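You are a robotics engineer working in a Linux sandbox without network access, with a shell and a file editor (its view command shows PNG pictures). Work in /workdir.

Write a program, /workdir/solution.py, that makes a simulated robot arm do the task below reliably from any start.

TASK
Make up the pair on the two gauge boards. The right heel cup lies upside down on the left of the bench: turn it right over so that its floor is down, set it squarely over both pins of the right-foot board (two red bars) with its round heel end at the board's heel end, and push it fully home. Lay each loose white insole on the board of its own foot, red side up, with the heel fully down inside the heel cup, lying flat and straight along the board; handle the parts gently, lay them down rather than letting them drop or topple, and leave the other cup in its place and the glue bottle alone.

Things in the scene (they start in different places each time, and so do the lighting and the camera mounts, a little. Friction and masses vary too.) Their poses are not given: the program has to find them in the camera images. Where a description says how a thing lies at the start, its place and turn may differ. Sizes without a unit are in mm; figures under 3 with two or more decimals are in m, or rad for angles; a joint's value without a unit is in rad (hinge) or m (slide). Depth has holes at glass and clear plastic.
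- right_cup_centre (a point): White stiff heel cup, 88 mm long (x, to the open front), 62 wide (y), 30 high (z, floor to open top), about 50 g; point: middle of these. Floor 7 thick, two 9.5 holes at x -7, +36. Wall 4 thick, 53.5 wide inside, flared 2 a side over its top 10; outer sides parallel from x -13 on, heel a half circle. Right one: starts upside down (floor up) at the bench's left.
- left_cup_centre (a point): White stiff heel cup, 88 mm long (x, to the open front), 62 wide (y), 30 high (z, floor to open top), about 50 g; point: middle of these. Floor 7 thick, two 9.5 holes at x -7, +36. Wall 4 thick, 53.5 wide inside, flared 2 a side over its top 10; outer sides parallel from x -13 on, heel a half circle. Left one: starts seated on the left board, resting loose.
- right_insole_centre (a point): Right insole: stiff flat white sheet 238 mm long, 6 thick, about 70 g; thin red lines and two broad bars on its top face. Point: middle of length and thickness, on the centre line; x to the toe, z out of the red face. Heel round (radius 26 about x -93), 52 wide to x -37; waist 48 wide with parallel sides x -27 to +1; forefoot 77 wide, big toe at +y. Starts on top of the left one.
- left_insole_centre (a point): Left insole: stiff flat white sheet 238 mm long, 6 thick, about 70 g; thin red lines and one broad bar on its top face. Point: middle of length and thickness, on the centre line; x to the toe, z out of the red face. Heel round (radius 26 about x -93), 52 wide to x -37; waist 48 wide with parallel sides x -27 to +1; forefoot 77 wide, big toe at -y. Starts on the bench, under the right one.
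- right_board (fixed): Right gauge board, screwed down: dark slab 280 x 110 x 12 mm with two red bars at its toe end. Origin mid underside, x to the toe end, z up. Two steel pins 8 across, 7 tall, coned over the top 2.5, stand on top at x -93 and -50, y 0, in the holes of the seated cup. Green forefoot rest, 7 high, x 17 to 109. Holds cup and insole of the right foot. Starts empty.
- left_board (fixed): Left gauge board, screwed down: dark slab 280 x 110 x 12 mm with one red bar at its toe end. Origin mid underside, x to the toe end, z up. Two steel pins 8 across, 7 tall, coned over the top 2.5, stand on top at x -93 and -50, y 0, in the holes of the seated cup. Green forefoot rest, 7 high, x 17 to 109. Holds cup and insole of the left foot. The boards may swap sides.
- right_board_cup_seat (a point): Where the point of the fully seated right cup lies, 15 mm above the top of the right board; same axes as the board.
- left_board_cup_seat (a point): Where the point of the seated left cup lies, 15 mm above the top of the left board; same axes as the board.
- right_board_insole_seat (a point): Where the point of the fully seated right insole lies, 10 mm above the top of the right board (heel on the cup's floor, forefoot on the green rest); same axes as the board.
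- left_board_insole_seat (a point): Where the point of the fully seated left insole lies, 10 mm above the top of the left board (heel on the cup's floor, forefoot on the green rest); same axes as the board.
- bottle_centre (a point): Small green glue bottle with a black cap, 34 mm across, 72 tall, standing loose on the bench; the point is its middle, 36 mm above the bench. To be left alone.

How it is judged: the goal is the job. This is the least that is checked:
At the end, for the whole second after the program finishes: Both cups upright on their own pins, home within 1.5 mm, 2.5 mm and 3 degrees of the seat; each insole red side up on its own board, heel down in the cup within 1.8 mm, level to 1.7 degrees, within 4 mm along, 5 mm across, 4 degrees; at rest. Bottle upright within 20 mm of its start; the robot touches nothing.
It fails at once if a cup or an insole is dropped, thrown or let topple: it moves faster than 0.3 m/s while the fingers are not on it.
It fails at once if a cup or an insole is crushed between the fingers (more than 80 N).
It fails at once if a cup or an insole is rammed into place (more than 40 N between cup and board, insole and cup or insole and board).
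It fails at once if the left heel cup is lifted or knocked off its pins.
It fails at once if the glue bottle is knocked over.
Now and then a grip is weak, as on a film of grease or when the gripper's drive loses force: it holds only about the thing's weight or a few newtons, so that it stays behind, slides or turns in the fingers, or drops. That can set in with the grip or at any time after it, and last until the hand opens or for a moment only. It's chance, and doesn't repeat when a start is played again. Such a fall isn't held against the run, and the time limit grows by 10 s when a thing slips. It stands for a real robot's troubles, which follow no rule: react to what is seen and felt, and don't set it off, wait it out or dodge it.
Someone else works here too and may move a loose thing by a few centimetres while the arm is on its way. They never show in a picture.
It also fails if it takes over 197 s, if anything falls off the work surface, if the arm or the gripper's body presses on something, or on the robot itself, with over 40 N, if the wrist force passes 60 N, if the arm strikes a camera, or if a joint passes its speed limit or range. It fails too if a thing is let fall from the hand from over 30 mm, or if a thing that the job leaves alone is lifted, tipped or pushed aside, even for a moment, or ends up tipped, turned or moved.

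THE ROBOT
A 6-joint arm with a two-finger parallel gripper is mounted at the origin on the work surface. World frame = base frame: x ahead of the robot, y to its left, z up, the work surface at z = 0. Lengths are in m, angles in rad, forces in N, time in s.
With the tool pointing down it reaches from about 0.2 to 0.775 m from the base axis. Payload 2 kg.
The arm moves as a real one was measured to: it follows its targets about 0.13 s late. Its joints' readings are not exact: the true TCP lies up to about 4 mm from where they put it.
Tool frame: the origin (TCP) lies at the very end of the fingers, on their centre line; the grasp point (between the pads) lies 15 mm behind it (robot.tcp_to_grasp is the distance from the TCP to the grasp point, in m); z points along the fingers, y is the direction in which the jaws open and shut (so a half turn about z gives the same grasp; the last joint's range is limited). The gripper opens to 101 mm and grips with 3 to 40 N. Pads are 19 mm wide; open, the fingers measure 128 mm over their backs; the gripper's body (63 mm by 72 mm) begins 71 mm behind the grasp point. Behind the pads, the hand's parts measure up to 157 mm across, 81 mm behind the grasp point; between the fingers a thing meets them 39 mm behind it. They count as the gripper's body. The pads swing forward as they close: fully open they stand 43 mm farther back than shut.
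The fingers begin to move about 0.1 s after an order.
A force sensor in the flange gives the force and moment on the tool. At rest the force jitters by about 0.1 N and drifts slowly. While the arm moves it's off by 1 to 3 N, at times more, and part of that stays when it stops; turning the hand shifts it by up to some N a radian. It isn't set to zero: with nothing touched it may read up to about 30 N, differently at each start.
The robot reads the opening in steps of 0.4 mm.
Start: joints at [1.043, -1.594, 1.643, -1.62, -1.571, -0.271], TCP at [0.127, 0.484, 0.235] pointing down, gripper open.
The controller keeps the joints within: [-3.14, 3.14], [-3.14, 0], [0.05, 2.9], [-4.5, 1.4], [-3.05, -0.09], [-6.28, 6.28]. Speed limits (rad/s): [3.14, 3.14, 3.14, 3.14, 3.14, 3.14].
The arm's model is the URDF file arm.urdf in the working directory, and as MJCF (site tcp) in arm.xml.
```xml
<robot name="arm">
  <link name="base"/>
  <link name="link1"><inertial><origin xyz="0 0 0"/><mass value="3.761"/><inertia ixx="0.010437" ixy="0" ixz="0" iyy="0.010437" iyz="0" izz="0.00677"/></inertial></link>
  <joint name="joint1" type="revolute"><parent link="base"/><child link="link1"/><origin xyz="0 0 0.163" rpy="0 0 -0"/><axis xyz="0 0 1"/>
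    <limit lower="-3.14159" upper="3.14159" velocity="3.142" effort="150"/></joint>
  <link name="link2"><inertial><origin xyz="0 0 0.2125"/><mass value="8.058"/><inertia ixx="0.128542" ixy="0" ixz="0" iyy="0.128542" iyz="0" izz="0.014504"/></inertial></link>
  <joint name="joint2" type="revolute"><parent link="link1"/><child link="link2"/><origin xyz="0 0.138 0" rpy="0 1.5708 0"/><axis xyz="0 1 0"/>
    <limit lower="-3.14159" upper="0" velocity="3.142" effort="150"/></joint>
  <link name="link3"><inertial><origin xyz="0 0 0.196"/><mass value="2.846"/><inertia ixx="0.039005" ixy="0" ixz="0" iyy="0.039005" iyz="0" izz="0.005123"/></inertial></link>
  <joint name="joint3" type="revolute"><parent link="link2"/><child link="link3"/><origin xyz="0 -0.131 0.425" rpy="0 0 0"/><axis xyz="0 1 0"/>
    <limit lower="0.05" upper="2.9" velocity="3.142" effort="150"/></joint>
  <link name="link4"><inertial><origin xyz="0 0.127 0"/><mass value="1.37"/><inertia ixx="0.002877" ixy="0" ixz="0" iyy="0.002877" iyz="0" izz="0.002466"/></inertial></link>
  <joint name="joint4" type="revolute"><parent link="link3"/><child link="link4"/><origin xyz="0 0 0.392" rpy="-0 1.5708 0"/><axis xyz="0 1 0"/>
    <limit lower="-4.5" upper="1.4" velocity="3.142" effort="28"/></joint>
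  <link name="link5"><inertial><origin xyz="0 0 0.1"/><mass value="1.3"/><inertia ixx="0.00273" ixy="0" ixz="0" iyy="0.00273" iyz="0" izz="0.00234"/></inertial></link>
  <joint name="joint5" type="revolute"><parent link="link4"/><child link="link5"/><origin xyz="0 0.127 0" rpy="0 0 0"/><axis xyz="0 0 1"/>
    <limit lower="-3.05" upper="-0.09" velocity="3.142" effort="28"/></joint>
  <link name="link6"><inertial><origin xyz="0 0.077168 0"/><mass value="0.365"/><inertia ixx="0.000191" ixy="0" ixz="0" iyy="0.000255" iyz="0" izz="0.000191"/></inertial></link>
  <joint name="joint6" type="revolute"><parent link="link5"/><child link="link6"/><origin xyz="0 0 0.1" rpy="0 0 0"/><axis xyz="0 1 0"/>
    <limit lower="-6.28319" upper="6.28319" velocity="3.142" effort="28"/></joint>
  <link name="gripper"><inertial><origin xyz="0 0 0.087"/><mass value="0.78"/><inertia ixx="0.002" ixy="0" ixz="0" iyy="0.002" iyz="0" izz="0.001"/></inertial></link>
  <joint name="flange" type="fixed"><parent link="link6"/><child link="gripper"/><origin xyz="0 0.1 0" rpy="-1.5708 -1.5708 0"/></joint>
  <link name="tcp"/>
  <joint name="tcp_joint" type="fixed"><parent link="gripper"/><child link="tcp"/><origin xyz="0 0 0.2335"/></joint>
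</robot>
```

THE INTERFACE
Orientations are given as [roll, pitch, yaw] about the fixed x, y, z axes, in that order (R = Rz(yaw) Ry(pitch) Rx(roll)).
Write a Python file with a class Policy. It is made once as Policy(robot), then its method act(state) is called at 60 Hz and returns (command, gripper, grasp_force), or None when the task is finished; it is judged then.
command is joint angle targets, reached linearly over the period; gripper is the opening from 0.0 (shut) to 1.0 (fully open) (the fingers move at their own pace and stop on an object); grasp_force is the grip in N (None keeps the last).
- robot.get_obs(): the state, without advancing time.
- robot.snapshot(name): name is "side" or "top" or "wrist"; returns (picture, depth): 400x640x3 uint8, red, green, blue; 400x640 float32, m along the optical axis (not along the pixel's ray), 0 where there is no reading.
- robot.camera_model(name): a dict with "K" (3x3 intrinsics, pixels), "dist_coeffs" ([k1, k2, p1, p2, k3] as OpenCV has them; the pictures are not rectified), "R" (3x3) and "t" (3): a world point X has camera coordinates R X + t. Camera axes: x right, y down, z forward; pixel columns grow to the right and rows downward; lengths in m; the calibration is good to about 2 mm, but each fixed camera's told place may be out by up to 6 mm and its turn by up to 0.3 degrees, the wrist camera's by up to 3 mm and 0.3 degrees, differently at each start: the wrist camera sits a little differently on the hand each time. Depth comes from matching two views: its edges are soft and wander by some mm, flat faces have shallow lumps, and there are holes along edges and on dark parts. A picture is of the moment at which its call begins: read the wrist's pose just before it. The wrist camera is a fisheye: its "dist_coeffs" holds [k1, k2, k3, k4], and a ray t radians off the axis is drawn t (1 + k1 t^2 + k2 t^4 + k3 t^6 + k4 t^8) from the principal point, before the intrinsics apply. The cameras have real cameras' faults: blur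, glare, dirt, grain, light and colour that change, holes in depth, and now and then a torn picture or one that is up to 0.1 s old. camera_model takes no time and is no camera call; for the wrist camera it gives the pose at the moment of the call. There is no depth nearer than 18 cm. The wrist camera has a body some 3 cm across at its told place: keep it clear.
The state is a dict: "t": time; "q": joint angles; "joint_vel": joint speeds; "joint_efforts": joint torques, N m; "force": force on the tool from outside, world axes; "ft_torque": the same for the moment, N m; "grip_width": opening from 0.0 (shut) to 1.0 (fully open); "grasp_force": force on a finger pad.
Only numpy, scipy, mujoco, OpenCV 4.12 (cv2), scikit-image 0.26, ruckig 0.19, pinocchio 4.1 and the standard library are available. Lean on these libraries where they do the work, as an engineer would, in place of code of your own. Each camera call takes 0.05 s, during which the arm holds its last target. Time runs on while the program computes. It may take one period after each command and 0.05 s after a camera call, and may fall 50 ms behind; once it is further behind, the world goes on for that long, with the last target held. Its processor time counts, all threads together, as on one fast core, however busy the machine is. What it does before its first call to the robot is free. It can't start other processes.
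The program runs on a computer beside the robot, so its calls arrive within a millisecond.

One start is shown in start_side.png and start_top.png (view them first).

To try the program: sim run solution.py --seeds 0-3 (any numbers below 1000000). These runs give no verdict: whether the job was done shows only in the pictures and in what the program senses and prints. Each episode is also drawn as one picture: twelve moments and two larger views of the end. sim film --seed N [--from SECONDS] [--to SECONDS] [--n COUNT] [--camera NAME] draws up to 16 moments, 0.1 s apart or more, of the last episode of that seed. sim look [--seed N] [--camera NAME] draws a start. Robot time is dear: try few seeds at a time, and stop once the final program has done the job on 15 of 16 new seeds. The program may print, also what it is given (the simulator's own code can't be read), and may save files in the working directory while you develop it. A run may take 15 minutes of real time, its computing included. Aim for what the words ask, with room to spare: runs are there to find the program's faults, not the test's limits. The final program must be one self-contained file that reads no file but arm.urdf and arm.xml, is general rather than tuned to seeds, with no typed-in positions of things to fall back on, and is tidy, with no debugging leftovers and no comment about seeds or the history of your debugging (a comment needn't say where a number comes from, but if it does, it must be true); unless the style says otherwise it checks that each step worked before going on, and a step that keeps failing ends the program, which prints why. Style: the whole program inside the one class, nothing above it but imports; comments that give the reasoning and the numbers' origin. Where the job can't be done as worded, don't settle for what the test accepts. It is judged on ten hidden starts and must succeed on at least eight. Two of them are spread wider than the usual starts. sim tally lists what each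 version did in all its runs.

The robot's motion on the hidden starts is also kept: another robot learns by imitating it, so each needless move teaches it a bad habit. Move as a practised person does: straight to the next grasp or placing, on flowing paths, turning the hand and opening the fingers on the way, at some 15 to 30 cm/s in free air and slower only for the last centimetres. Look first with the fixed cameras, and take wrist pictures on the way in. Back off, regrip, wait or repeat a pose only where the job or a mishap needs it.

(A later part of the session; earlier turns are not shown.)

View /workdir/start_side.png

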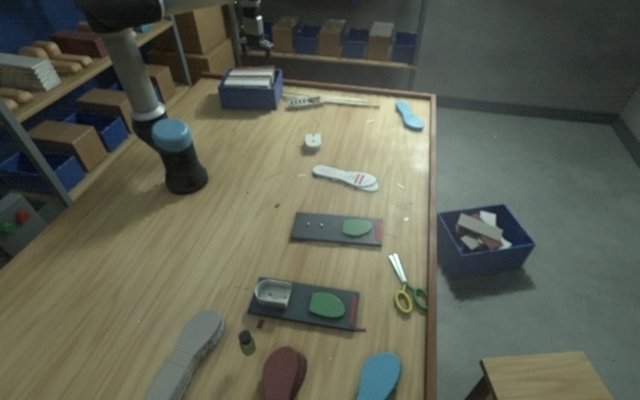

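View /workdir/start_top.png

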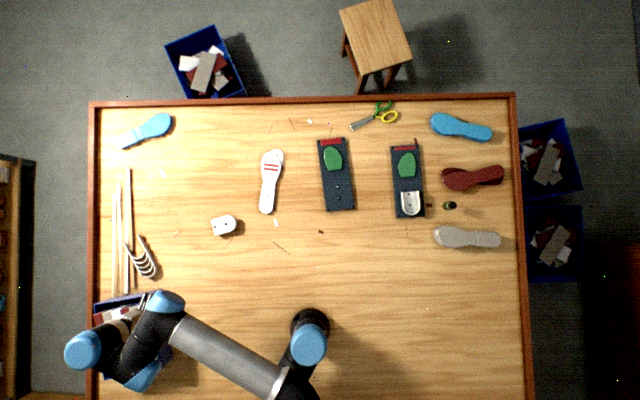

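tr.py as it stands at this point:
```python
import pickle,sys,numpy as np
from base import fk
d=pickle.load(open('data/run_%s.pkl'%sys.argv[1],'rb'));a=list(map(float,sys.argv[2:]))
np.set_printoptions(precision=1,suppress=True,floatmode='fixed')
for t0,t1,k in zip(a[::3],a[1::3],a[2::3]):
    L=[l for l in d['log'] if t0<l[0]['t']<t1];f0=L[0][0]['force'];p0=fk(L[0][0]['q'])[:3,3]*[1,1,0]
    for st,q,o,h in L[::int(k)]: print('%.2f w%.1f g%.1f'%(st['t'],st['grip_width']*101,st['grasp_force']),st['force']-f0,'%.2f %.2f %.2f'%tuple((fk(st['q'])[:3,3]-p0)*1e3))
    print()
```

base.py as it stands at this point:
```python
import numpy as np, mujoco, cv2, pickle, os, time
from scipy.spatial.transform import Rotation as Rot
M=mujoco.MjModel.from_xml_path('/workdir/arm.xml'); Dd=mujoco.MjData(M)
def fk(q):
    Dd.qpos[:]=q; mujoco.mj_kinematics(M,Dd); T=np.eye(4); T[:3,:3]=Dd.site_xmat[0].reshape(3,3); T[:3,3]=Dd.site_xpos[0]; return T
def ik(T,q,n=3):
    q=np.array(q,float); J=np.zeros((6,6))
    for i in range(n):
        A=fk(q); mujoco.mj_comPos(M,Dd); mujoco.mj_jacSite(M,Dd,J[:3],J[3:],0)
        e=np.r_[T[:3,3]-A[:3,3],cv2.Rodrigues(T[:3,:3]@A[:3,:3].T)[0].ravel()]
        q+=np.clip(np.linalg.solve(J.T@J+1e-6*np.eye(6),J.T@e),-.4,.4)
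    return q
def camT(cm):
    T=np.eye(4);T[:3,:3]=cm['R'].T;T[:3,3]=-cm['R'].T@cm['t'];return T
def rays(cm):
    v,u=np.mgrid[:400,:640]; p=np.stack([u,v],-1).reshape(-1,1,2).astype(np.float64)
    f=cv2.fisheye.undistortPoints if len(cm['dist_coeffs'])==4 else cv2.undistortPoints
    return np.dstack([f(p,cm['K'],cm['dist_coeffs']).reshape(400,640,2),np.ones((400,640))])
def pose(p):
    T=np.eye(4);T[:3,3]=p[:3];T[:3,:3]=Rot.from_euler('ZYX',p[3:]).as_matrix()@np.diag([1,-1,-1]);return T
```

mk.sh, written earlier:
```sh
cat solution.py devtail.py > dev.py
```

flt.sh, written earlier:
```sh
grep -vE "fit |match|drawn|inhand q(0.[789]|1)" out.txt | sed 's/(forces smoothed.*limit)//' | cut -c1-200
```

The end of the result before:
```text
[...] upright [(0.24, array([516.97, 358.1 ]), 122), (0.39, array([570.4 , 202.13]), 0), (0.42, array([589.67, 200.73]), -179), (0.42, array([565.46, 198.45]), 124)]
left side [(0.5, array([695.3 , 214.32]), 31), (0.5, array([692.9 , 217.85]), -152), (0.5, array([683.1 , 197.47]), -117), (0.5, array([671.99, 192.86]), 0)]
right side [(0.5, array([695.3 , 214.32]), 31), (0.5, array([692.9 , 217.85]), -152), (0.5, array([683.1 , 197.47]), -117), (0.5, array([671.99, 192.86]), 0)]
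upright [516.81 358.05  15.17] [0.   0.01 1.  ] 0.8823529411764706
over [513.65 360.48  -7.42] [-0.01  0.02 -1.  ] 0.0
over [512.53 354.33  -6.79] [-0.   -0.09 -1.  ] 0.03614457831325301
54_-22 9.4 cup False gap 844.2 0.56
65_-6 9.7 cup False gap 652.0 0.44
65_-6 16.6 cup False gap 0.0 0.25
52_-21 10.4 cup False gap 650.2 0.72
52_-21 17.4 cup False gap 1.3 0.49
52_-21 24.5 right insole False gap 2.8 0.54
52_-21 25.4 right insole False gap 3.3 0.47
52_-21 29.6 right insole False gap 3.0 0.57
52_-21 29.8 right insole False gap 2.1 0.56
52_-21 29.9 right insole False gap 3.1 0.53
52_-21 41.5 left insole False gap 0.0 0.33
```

```bash
cd /workdir; rm data/run_* data/raw_*; sh mk.sh; (cat dev.py; sed -n '/^_Dev=Policy/,$p' probe.py) > p2.py; sim run p2.py --seeds 7-7 | grep -E "seed|CYCLE|Done|Stop|, (left|right|cup)"; sim run dev.py --seeds 20-27 > out.txt; sh flt.sh | grep -v pressed
```

```text
seed 7: ran (27.96 s, 0.19 s of it while the program computed)
        s.stroke(s.goal(s.hand_for(P,.01))); yield from s.lower(P,0); yield from s.release(P,.012); print('CYCLE ok',k,round(g,1))
seed 7 drawn, picture: /workdir/pics/film_39_7.png
seed 20: ran (36.89 s, 0.26 s of it while the program computed)
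  peaks : {'wrist_N': 8.22, 'joint_speed': 0.58}; upsets: ['right_cup was moved 26 mm at 1.5 s']
  printed:
    8.29 PRESS cup 1.1s peak 4.2 grip 22 side  [0. 0.]
    12.0 s, cup: it is not held firmly
    14.01 PRESS cup 1.4s peak 5.6 grip 10 side  [ 0.   -0.01]
    21.06 PRESS cup 1.5s peak 8.5 grip 24 side [-0.38 -0.02  0.68] [-0.04  0.  ]
    21.96 home [0.76 0.06 0.21] [-0.    0.   -0.28]
    27.38 PRESS right insole 0.6s peak 7.0 grip 18 side  [-0.02  0.  ]
    28.26 home [0.3  0.12 0.07] [0.   0.   0.05]
    34.71 PRESS left insole 0.7s peak 7.6 grip 18 side  [-0.02  0.  ]
    35.59 home [0.47 0.18 0.14] [ 0.   -0.01 -0.22]
    Done: the cup and both insoles were seen on their seats.
    saved 56_-14
seed 21: ran (39.88 s, 0.51 s of it while the program computed)
  peaks : {'wrist_N': 13.05, 'joint_speed': 0.44}
  printed:
    7.52 PRESS cup 0.6s peak 6.2 grip 25 side  [ 0. -0.]
    15.95 PRESS cup 1.5s peak 7.7 grip 24 side [ 0.74 -2.23  0.3 ] [0. 0.]
    16.85 home [ 0.07 -0.3   0.19] [-0.   -0.01 -0.07]
    23.1 s, right insole: it slipped out of the fingers
    23.1 s, right insole: the hand met something
    24.7 s, right insole: it is not seen where it was
    30.38 PRESS right insole 1.2s peak 6.3 grip 4 side  [0. 0.]
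    31.27 home [0.26 0.28 0.  ] [0.   0.   0.05]
    37.60 PRESS left insole 0.7s peak 6.7 grip 18 side  [-0.01  0.  ]
    38.50 home [-0.03  0.45  0.17] [-0.    0.01 -0.13]
    Done: the cup and both insoles were seen on their seats.
    saved 49_-22
seed 22: ran (32.3 s, 0.23 s of it while the program computed)
  peaks : {'wrist_N': 8.72, 'joint_speed': 0.53}
  printed:
    7.97 PRESS cup 0.9s peak 4.9 grip 23 side  [-0.07  0.  ]
    16.68 PRESS cup 1.5s peak 10.3 grip 24 side [ 2.24 -2.38  0.99] [-0.01 -0.01]
    17.57 home [-0.38  1.08  0.43] [-0.   -0.   -0.18]
    23.02 PRESS right insole 0.5s peak 6.7 grip 18 side  [-0.  0.]
    23.92 home [-1.5   0.06  0.14] [-0.    0.   -0.27]
    30.12 PRESS left insole 0.6s peak 6.6 grip 18 side  [0. 0.]
    31.00 home [1.07 0.27 0.29] [ 0.   -0.   -0.05]
    Done: the cup and both insoles were seen on their seats.
    saved 49_-16
seed 23: ran (35.75 s, 0.23 s of it while the program computed)
  peaks : {'wrist_N': 8.15, 'joint_speed': 0.58}; upsets: ['right_cup was moved 27 mm at 1.2 s']
  printed:
    7.95 PRESS cup 0.7s peak 7.0 grip 21 side  [-0.03  0.  ]
    17.02 PRESS cup 1.6s peak 7.1 grip 24 side [2.85 0.01 0.01] [0.   0.01]
    17.90 home [-0.19 -1.04 -0.13] [-0.   -0.01 -0.12]
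    25.38 PRESS right insole 0.7s peak 5.3 grip 18 side  [-0.  0.]
    26.27 home [0.04 0.29 0.01] [-0.    0.01 -0.17]
    33.55 PRESS left insole 0.7s peak 7.9 grip 18 side  [-0.  0.]
    34.45 home [ 0.13  0.35 -0.11] [ 0.    0.01 -0.18]
    Done: the cup and both insoles were seen on their seats.
    saved 59_-34
seed 24: ran (31.72 s, 0.23 s of it while the program computed)
  peaks : {'wrist_N': 6.23, 'joint_speed': 0.49}; upsets: ['right_cup was moved 35 mm at 1.6 s']
  printed:
    8.51 PRESS cup 0.9s peak 6.2 grip 24 side  [-0.05  0.  ]
    16.57 PRESS cup 1.7s peak 2.7 grip 12 side [-0.58 -0.79  1.8 ] [0. 0.]
    17.48 home [-0.16  0.25  0.42] [-0.    0.   -0.03]
    22.49 PRESS right insole 0.6s peak 6.9 grip 18 side  [0. 0.]
    23.38 home [0.4  0.66 0.14] [ 0.   -0.    0.24]
    29.54 PRESS left insole 0.6s peak 7.9 grip 18 side  [-0.  0.]
    30.43 home [0.5  0.29 0.11] [ 0.   -0.   -0.09]
    Done: the cup and both insoles were seen on their seats.
    saved 52_-2
seed 25: ran (34.8 s, 0.25 s of it while the program computed)
  peaks : {'wrist_N': 7.87, 'joint_speed': 0.56}
  printed:
    7.42 PRESS cup 0.7s peak 7.3 grip 21 side  [-0.01  0.  ]
    16.60 PRESS cup 1.4s peak 7.0 grip 30 side [-0.    0.19 -0.33] [-0.03  0.  ]
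    17.50 home [-0.4  -0.57  0.23] [-0.   -0.01 -0.62]
    25.03 PRESS right insole 0.8s peak 5.5 grip 18 side  [0.   0.02]
    25.92 home [ 0.12 -0.01 -0.05] [ 0.    0.01 -0.25]
    32.62 PRESS left insole 0.7s peak 6.5 grip 18 side  [-0.  0.]
    33.50 home [ 0.22  0.12 -0.13] [ 0.    0.01 -0.45]
    Done: the cup and both insoles were seen on their seats.
    saved 54_-39
seed 26: ran (38.03 s, 0.24 s of it while the program computed)
  peaks : {'wrist_N': 7.0, 'joint_speed': 0.51}
  printed:
    7.89 PRESS cup 0.9s peak 5.3 grip 22 side  [ 0.   -0.01]
    11.49 inhand q0.65 [-0.49 -0.14 -0.31] [-0.08  0.45 -0.04]
    17.39 PRESS cup 1.5s peak 7.1 grip 24 side [-0.32 -0.53  0.57] [0. 0.]
    18.29 home [-0.49 -0.18  0.07] [-0.   -0.   -0.29]
    26.74 PRESS right insole 0.7s peak 7.0 grip 18 side  [0. 0.]
    27.64 home [ 0.14  0.09 -0.22] [ 0.    0.01 -0.2 ]
    35.84 PRESS left insole 0.7s peak 7.6 grip 18 side  [-0.  0.]
    36.73 home [ 0.85  0.06 -0.03] [ 0.    0.01 -0.28]
    Done: the cup and both insoles were seen on their seats.
    saved 46_-34
seed 27: ran (35.21 s, 0.78 s of it while the program computed)
  peaks : {'wrist_N': 6.29, 'joint_speed': 0.43}; upsets: ['right_cup was moved 32 mm at 2.3 s']
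  printed:
    9.39 PRESS cup 0.8s peak 5.6 grip 23 side  [-0.01  0.  ]
    17.52 PRESS cup 1.3s peak 7.3 grip 24 side [0.7  0.12 0.99] [0. 0.]
    18.41 home [ 0.7  -0.    0.47] [-0.   -0.01  0.22]
    24.69 PRESS right insole 0.7s peak 7.2 grip 18 side  [0. 0.]
    25.57 home [ 0.38  0.49 -0.05] [0.   0.01 0.13]
    33.02 PRESS left insole 0.7s peak 5.8 grip 18 side  [0.   0.03]
    33.91 home [0.44 0.27 0.01] [ 0.   -0.   -0.31]
    Done: the cup and both insoles were seen on their seats.
    saved 56_-13
8 run
```

```bash
cd /workdir; sim film --seed 21 --from 22.0 --to 28 --n 16 --camera wrist; sim film --seed 20 --from 11.3 --to 15.8 --n 12 --camera wrist; python tr.py 49_-22 22.6 23.3 3; grep -A40 "^seed 20: " out.txt | grep inhand;  sed -i 's/s.lower(P,0)/s.lower(P,0,.003)/' p2.py; sim run p2.py --seeds 7-7 | grep -E "seed|CYCLE|Done|Stop|, (left|right|cup)"
```

View /workdir/pics/part_1_21.png

```text
picture: /workdir/pics/part_1_21.png
picture: /workdir/pics/part_2_20.png
22.62 w45.8 g17.8 [0.0 0.0 0.0] 0.00 0.00 45.54
22.67 w45.8 g17.9 [ 0.8 -1.3  0.3] 0.46 -0.28 44.92
22.72 w45.8 g18.1 [ 1.0 -1.2 -0.7] 0.63 -0.37 42.72
22.77 w45.8 g18.2 [ 0.5 -0.4  0.1] 0.66 -0.34 39.30
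22.82 w45.8 g18.2 [ 0.2 -2.1  0.2] 0.65 -0.24 35.35
22.87 w45.8 g19.6 [ 1.0 -0.8  0.3] 0.61 -0.19 31.27
22.92 w45.8 g21.3 [ 0.0 -1.8 -0.4] 0.64 -0.16 27.27
22.97 w45.8 g22.6 [ 0.5 -1.1  0.3] 0.64 -0.15 23.64
23.02 w45.8 g22.8 [-0.6 -1.8 -0.1] 0.62 -0.08 20.86
23.07 w45.8 g19.8 [ 0.4 -1.1  0.1] 0.61 -0.07 19.14
23.12 w44.7 g2.1 [ 0.5 -5.5  0.7] 0.61 -0.09 18.36
23.17 w42.5 g14.6 [-1.8 -1.4 13.6] 1.02 -0.66 18.58
23.22 w42.2 g16.7 [-2.4 -3.3 14.8] 1.10 -0.75 18.72
23.27 w44.7 g0.0 [ 0.2 -0.4  0.5] 1.06 -0.84 18.77

    4.61 inhand q0.85 [-0.   -0.15 -0.4 ] [ 0.22  0.4  -0.04]
    6.77 inhand q0.90 [-0.03 -0.08 -0.17] [0.29 0.3  0.14]
    11.97 inhand q0.76 [-0.44 -0.14  0.06] [ 0.03  0.39 -0.35]
    12.09 inhand q0.71 [ 1.55 -0.04  0.09] [-0.09 -2.64 -0.14]
    16.06 inhand q0.76 [-0.83 -0.12 -0.08] [ 0.06  0.43 -0.16]
    19.16 inhand q0.89 [-0.13  0.06  0.08] [ 0.28 -0.37  0.12]
    24.79 inhand q0.87 [-0.57 -0.09  0.1 ] [-0.03  0.12 -0.17]
    26.16 inhand q0.83 [0.17 0.05 0.12] [-0.03  0.17  0.01]
seed 7: ran (92.22 s, 0.11 s of it while the program computed)
    CYCLE ok 0 17.9
    CYCLE ok 1 17.8
    CYCLE ok 2 17.8
    CYCLE ok 3 17.8
    CYCLE ok 4 17.9
    CYCLE ok 5 17.9
    CYCLE ok 6 17.8
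    CYCLE ok 7 17.8
    CYCLE ok 8 17.9
    CYCLE ok 9 17.9
    CYCLE ok 10 17.8
    CYCLE ok 11 17.9
    CYCLE ok 12 17.9
    CYCLE ok 13 17.9
    Done: the cup and both insoles were seen on their seats.
seed 7 drawn, picture: /workdir/pics/film_48_7.png
```

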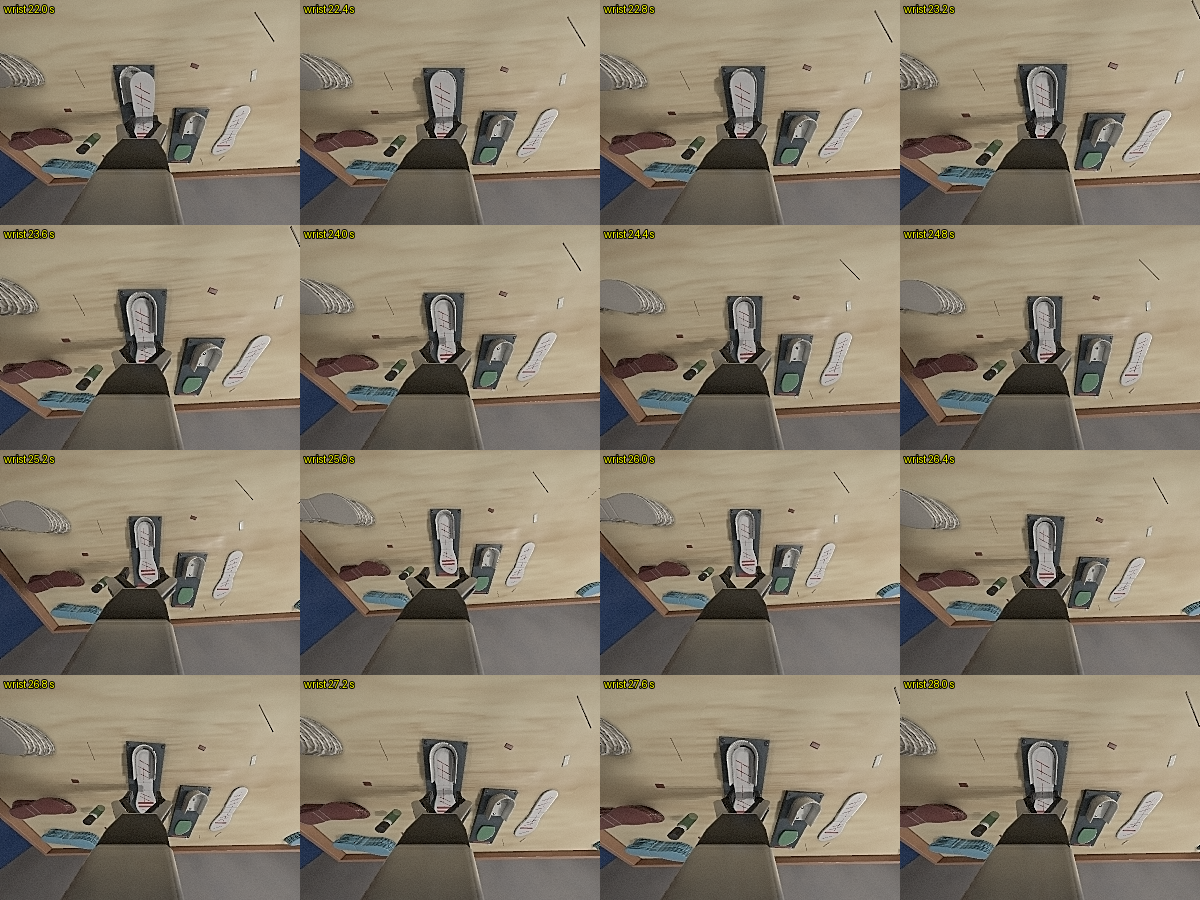

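```bash
cd /workdir; cat > gw.py <<'E'
import pickle,sys,numpy as np,glob
from base import fk
for f in sorted(glob.glob('data/run_*')):
    d=pickle.load(open(f,'rb'));print(f[9:-4],end=': ');last=None;h0=None
    for st,q,o,h in d['log']:
        if h!=h0 and h: print('\n    ',h[:7],end=' ');last=None
        h0=h
        if h:
            k=(round(st['grip_width']*101,1),st['grasp_force'])
            if last is None or abs(k[0]-last[0])>.5 or abs(k[1]-last[1])>4: print('%.2f:%.1f/%.0f'%(st['t'],*k),end=' ');last=k
    print()
E
python gw.py; grep -A70 "^seed 21: " out.txt | grep -E "^    (1[89]|2[0-9])\." | cut -c1-140
```

```text
46_-34: 
     cup 3.88:61.6/22 
     cup 11.06:61.6/24 
     right i 22.16:47.3/17 
     left in 31.77:47.3/17 
49_-16: 
     cup 4.02:61.6/23 
     cup 11.20:61.6/24 
     right i 20.02:47.3/17 
     left in 26.43:47.3/17 
49_-22: 
     cup 3.73:61.6/25 
     cup 10.72:61.6/24 
     right i 19.90:47.3/17 21.47:47.7/9 21.53:47.7/4 21.55:46.2/22 21.57:45.8/18 22.93:45.8/22 23.12:44.7/2 
     right i 27.72:47.3/17 29.87:47.7/9 29.90:47.7/5 
     left in 34.48:47.3/17 
52_-2: 
     cup 4.71:61.6/24 
     cup 11.72:61.6/24 11.89:62.0/17 11.94:62.0/13 
     right i 19.73:47.3/17 
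     left in 25.89:47.3/17 
54_-39: 
     cup 3.68:61.6/22 
     cup 10.62:61.6/24 13.13:62.0/14 13.15:62.0/8 13.22:62.0/4 13.23:61.6/30 
     right i 20.83:47.3/17 
     left in 29.38:47.3/17 
56_-13: 
     cup 5.49:61.6/23 
     cup 12.62:61.6/25 
     right i 21.16:47.3/17 
     left in 28.57:47.3/16 
56_-14: 
     cup 4.09:61.6/22 
     cup 11.54:61.6/24 11.93:62.0/19 11.94:62.0/11 11.97:62.0/7 11.99:61.6/28 12.68:62.0/10 
     cup 15.64:61.6/24 
     right i 24.34:47.3/17 
     left in 30.74:47.3/17 
59_-34: 
     cup 4.40:61.6/22 
     cup 11.12:61.6/24 
     right i 21.23:46.9/17 
     left in 29.95:47.3/16 
60_-2: 
     cup 3.83:61.6/22 
     cup 10.78:61.6/24 
     right i 18.98:47.3/18 
     left in 25.94:47.3/18 
     left in 30.14:47.3/18 
     left in 34.36:47.3/18 
     left in 38.56:47.3/18 
     left in 43.01:47.3/18 
     left in 47.42:47.3/18 
     left in 51.79:47.3/18 
     left in 56.01:47.3/18 
     left in 60.33:47.3/18 62.09:47.3/14 
     left in 64.91:47.3/18 
     left in 69.11:47.3/18 
     left in 73.31:47.3/18 
     left in 77.54:47.3/18 
     left in 81.88:47.3/18 
     left in 86.08:47.3/18 
    18.95 fit right insole q0.91 n152 [-0.41 -0.41 -0.02] [-0.59  0.21  0.25] sw-0.16 z9.0 lv0.0
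    18.95 fit right insole q0.91 n152 [-0.05  0.02  0.03] [-0.    0.01  0.02] sw-0.15 z9.0 lv0.0
    20.40 inhand q0.84 [-0.1  -0.21  0.06] [-0.02  0.06 -0.18]
    22.42 inhand q0.89 [-0.61  0.42 -3.37] [-0.03  8.52  0.38]
    22.42 fit right board q0.83 n129 [-0.47 -0.21  0.09] [ 0.    0.01 -0.13] sw0.03 z0.1 lv0.0
    23.1 s, right insole: it slipped out of the fingers
    23.1 s, right insole: the hand met something
    24.55 fit right insole q0.50 n123 [-4.27  0.13 -1.14] [-0.83 -8.35  2.09] sw-0.36 z21.9 lv-0.6
    24.55 fit right insole q0.48 n124 [-0.13  0.05  0.06] [-0.   -0.    0.02] sw-0.35 z22.0 lv-0.6
    24.55 fit right insole q0.25 n190 [-0.27  1.03 -0.26] [ 1.68 -0.6   0.44] sw-0.01 z21.9 lv-0.6
    24.55 fit right insole q0.30 n157 [-1.07  1.22 -0.09] [-1.07 -0.07 -0.21] sw-0.11 z22.0 lv-0.6
    24.55 fit right insole q0.15 n136 [-0.57 -1.74  3.08] [-4.57 -0.35 -1.34] sw-0.09 z21.1 lv-0.6
    24.55 fit right insole q0.22 n169 [0.35 1.09 0.28] [ 0.5  -0.35 -0.07] sw-0.11 z22.2 lv-0.6
    24.55 fit right insole q0.23 n78 [-1.4  -0.8   0.06] [1.09 0.04 0.18] sw-0.16 z22.0 lv-0.6
    24.55 fit right insole q0.14 n125 [0.43 1.76 1.02] [ 2.27 -0.37  0.8 ] sw-0.03 z21.9 lv-0.6
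    24.67 fit right insole q0.50 n123 [-5.24  0.1  -1.  ] [-0.42 -8.41  1.99] sw-0.38 z22.1 lv-0.7
    24.67 fit right insole q0.48 n122 [-0.02 -0.02  0.05] [ 0.   -0.   -0.06] sw-0.35 z22.1 lv-0.7
    24.67 fit right insole q0.26 n190 [-0.88  1.18 -0.06] [ 1.98 -0.75  1.48] sw-0.06 z22.1 lv-0.7
    24.67 fit right insole q0.35 n152 [-0.86 -1.03  0.01] [ 0.64 -0.26 -1.49] sw-0.34 z22.1 lv-0.7
    24.67 fit right insole q0.33 n154 [-0.06 -0.29 -0.02] [ 0.   0.  -0.3] sw-0.31 z22.1 lv-0.7
    24.67 fit right insole q0.19 n170 [0.25 0.47 0.27] [ 0.   -0.43 -0.66] sw-0.06 z22.1 lv-0.7
    24.67 fit right insole q0.15 n136 [-0.1  -1.85  3.98] [-5.34 -0.79 -2.09] sw-0.09 z21.8 lv-0.7
    24.67 fit right insole q0.28 n81 [-5.08 -1.32  0.2 ] [ 0.64 -0.23 -0.48] sw-0.23 z22.1 lv-0.7
    24.67 fit right insole q0.19 n125 [ 0.52 -0.33  0.4 ] [ 2.05  0.2  -0.73] sw-0.17 z21.4 lv-0.7
    24.7 s, right insole: it is not seen where it was
    25.73 fit right insole q0.86 n232 [-1.54 -0.24  0.06] [ 0.17 -0.37 -0.2 ] sw-0.12 z22.2 lv-0.5
    25.73 fit right insole q0.82 n232 [ 0.16 -0.02  0.  ] [-0.   -0.03 -0.02] sw-0.11 z22.2 lv-0.5
    26.77 fit right insole q0.79 n146 [-0.44 -0.11 -0.15] [-0.39  0.16 -0.05] sw-0.21 z22.0 lv-0.1
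    26.77 fit right insole q0.79 n146 [-0.04  0.02  0.02] [-0.    0.01  0.03] sw-0.21 z22.0 lv-0.1
    28.10 inhand q0.71 [-0.36 -0.17 -0.  ] [ 0.02 -0.22 -0.36]
    28.68 inhand q0.89 [0.15 0.16 0.14] [-0.01 -0.04  0.42]
    28.68 fit right board q0.81 n130 [ 0.    0.05 -0.03] [-0.01 -0.01  0.1 ] sw0.00 z-0.0 lv0.1
```

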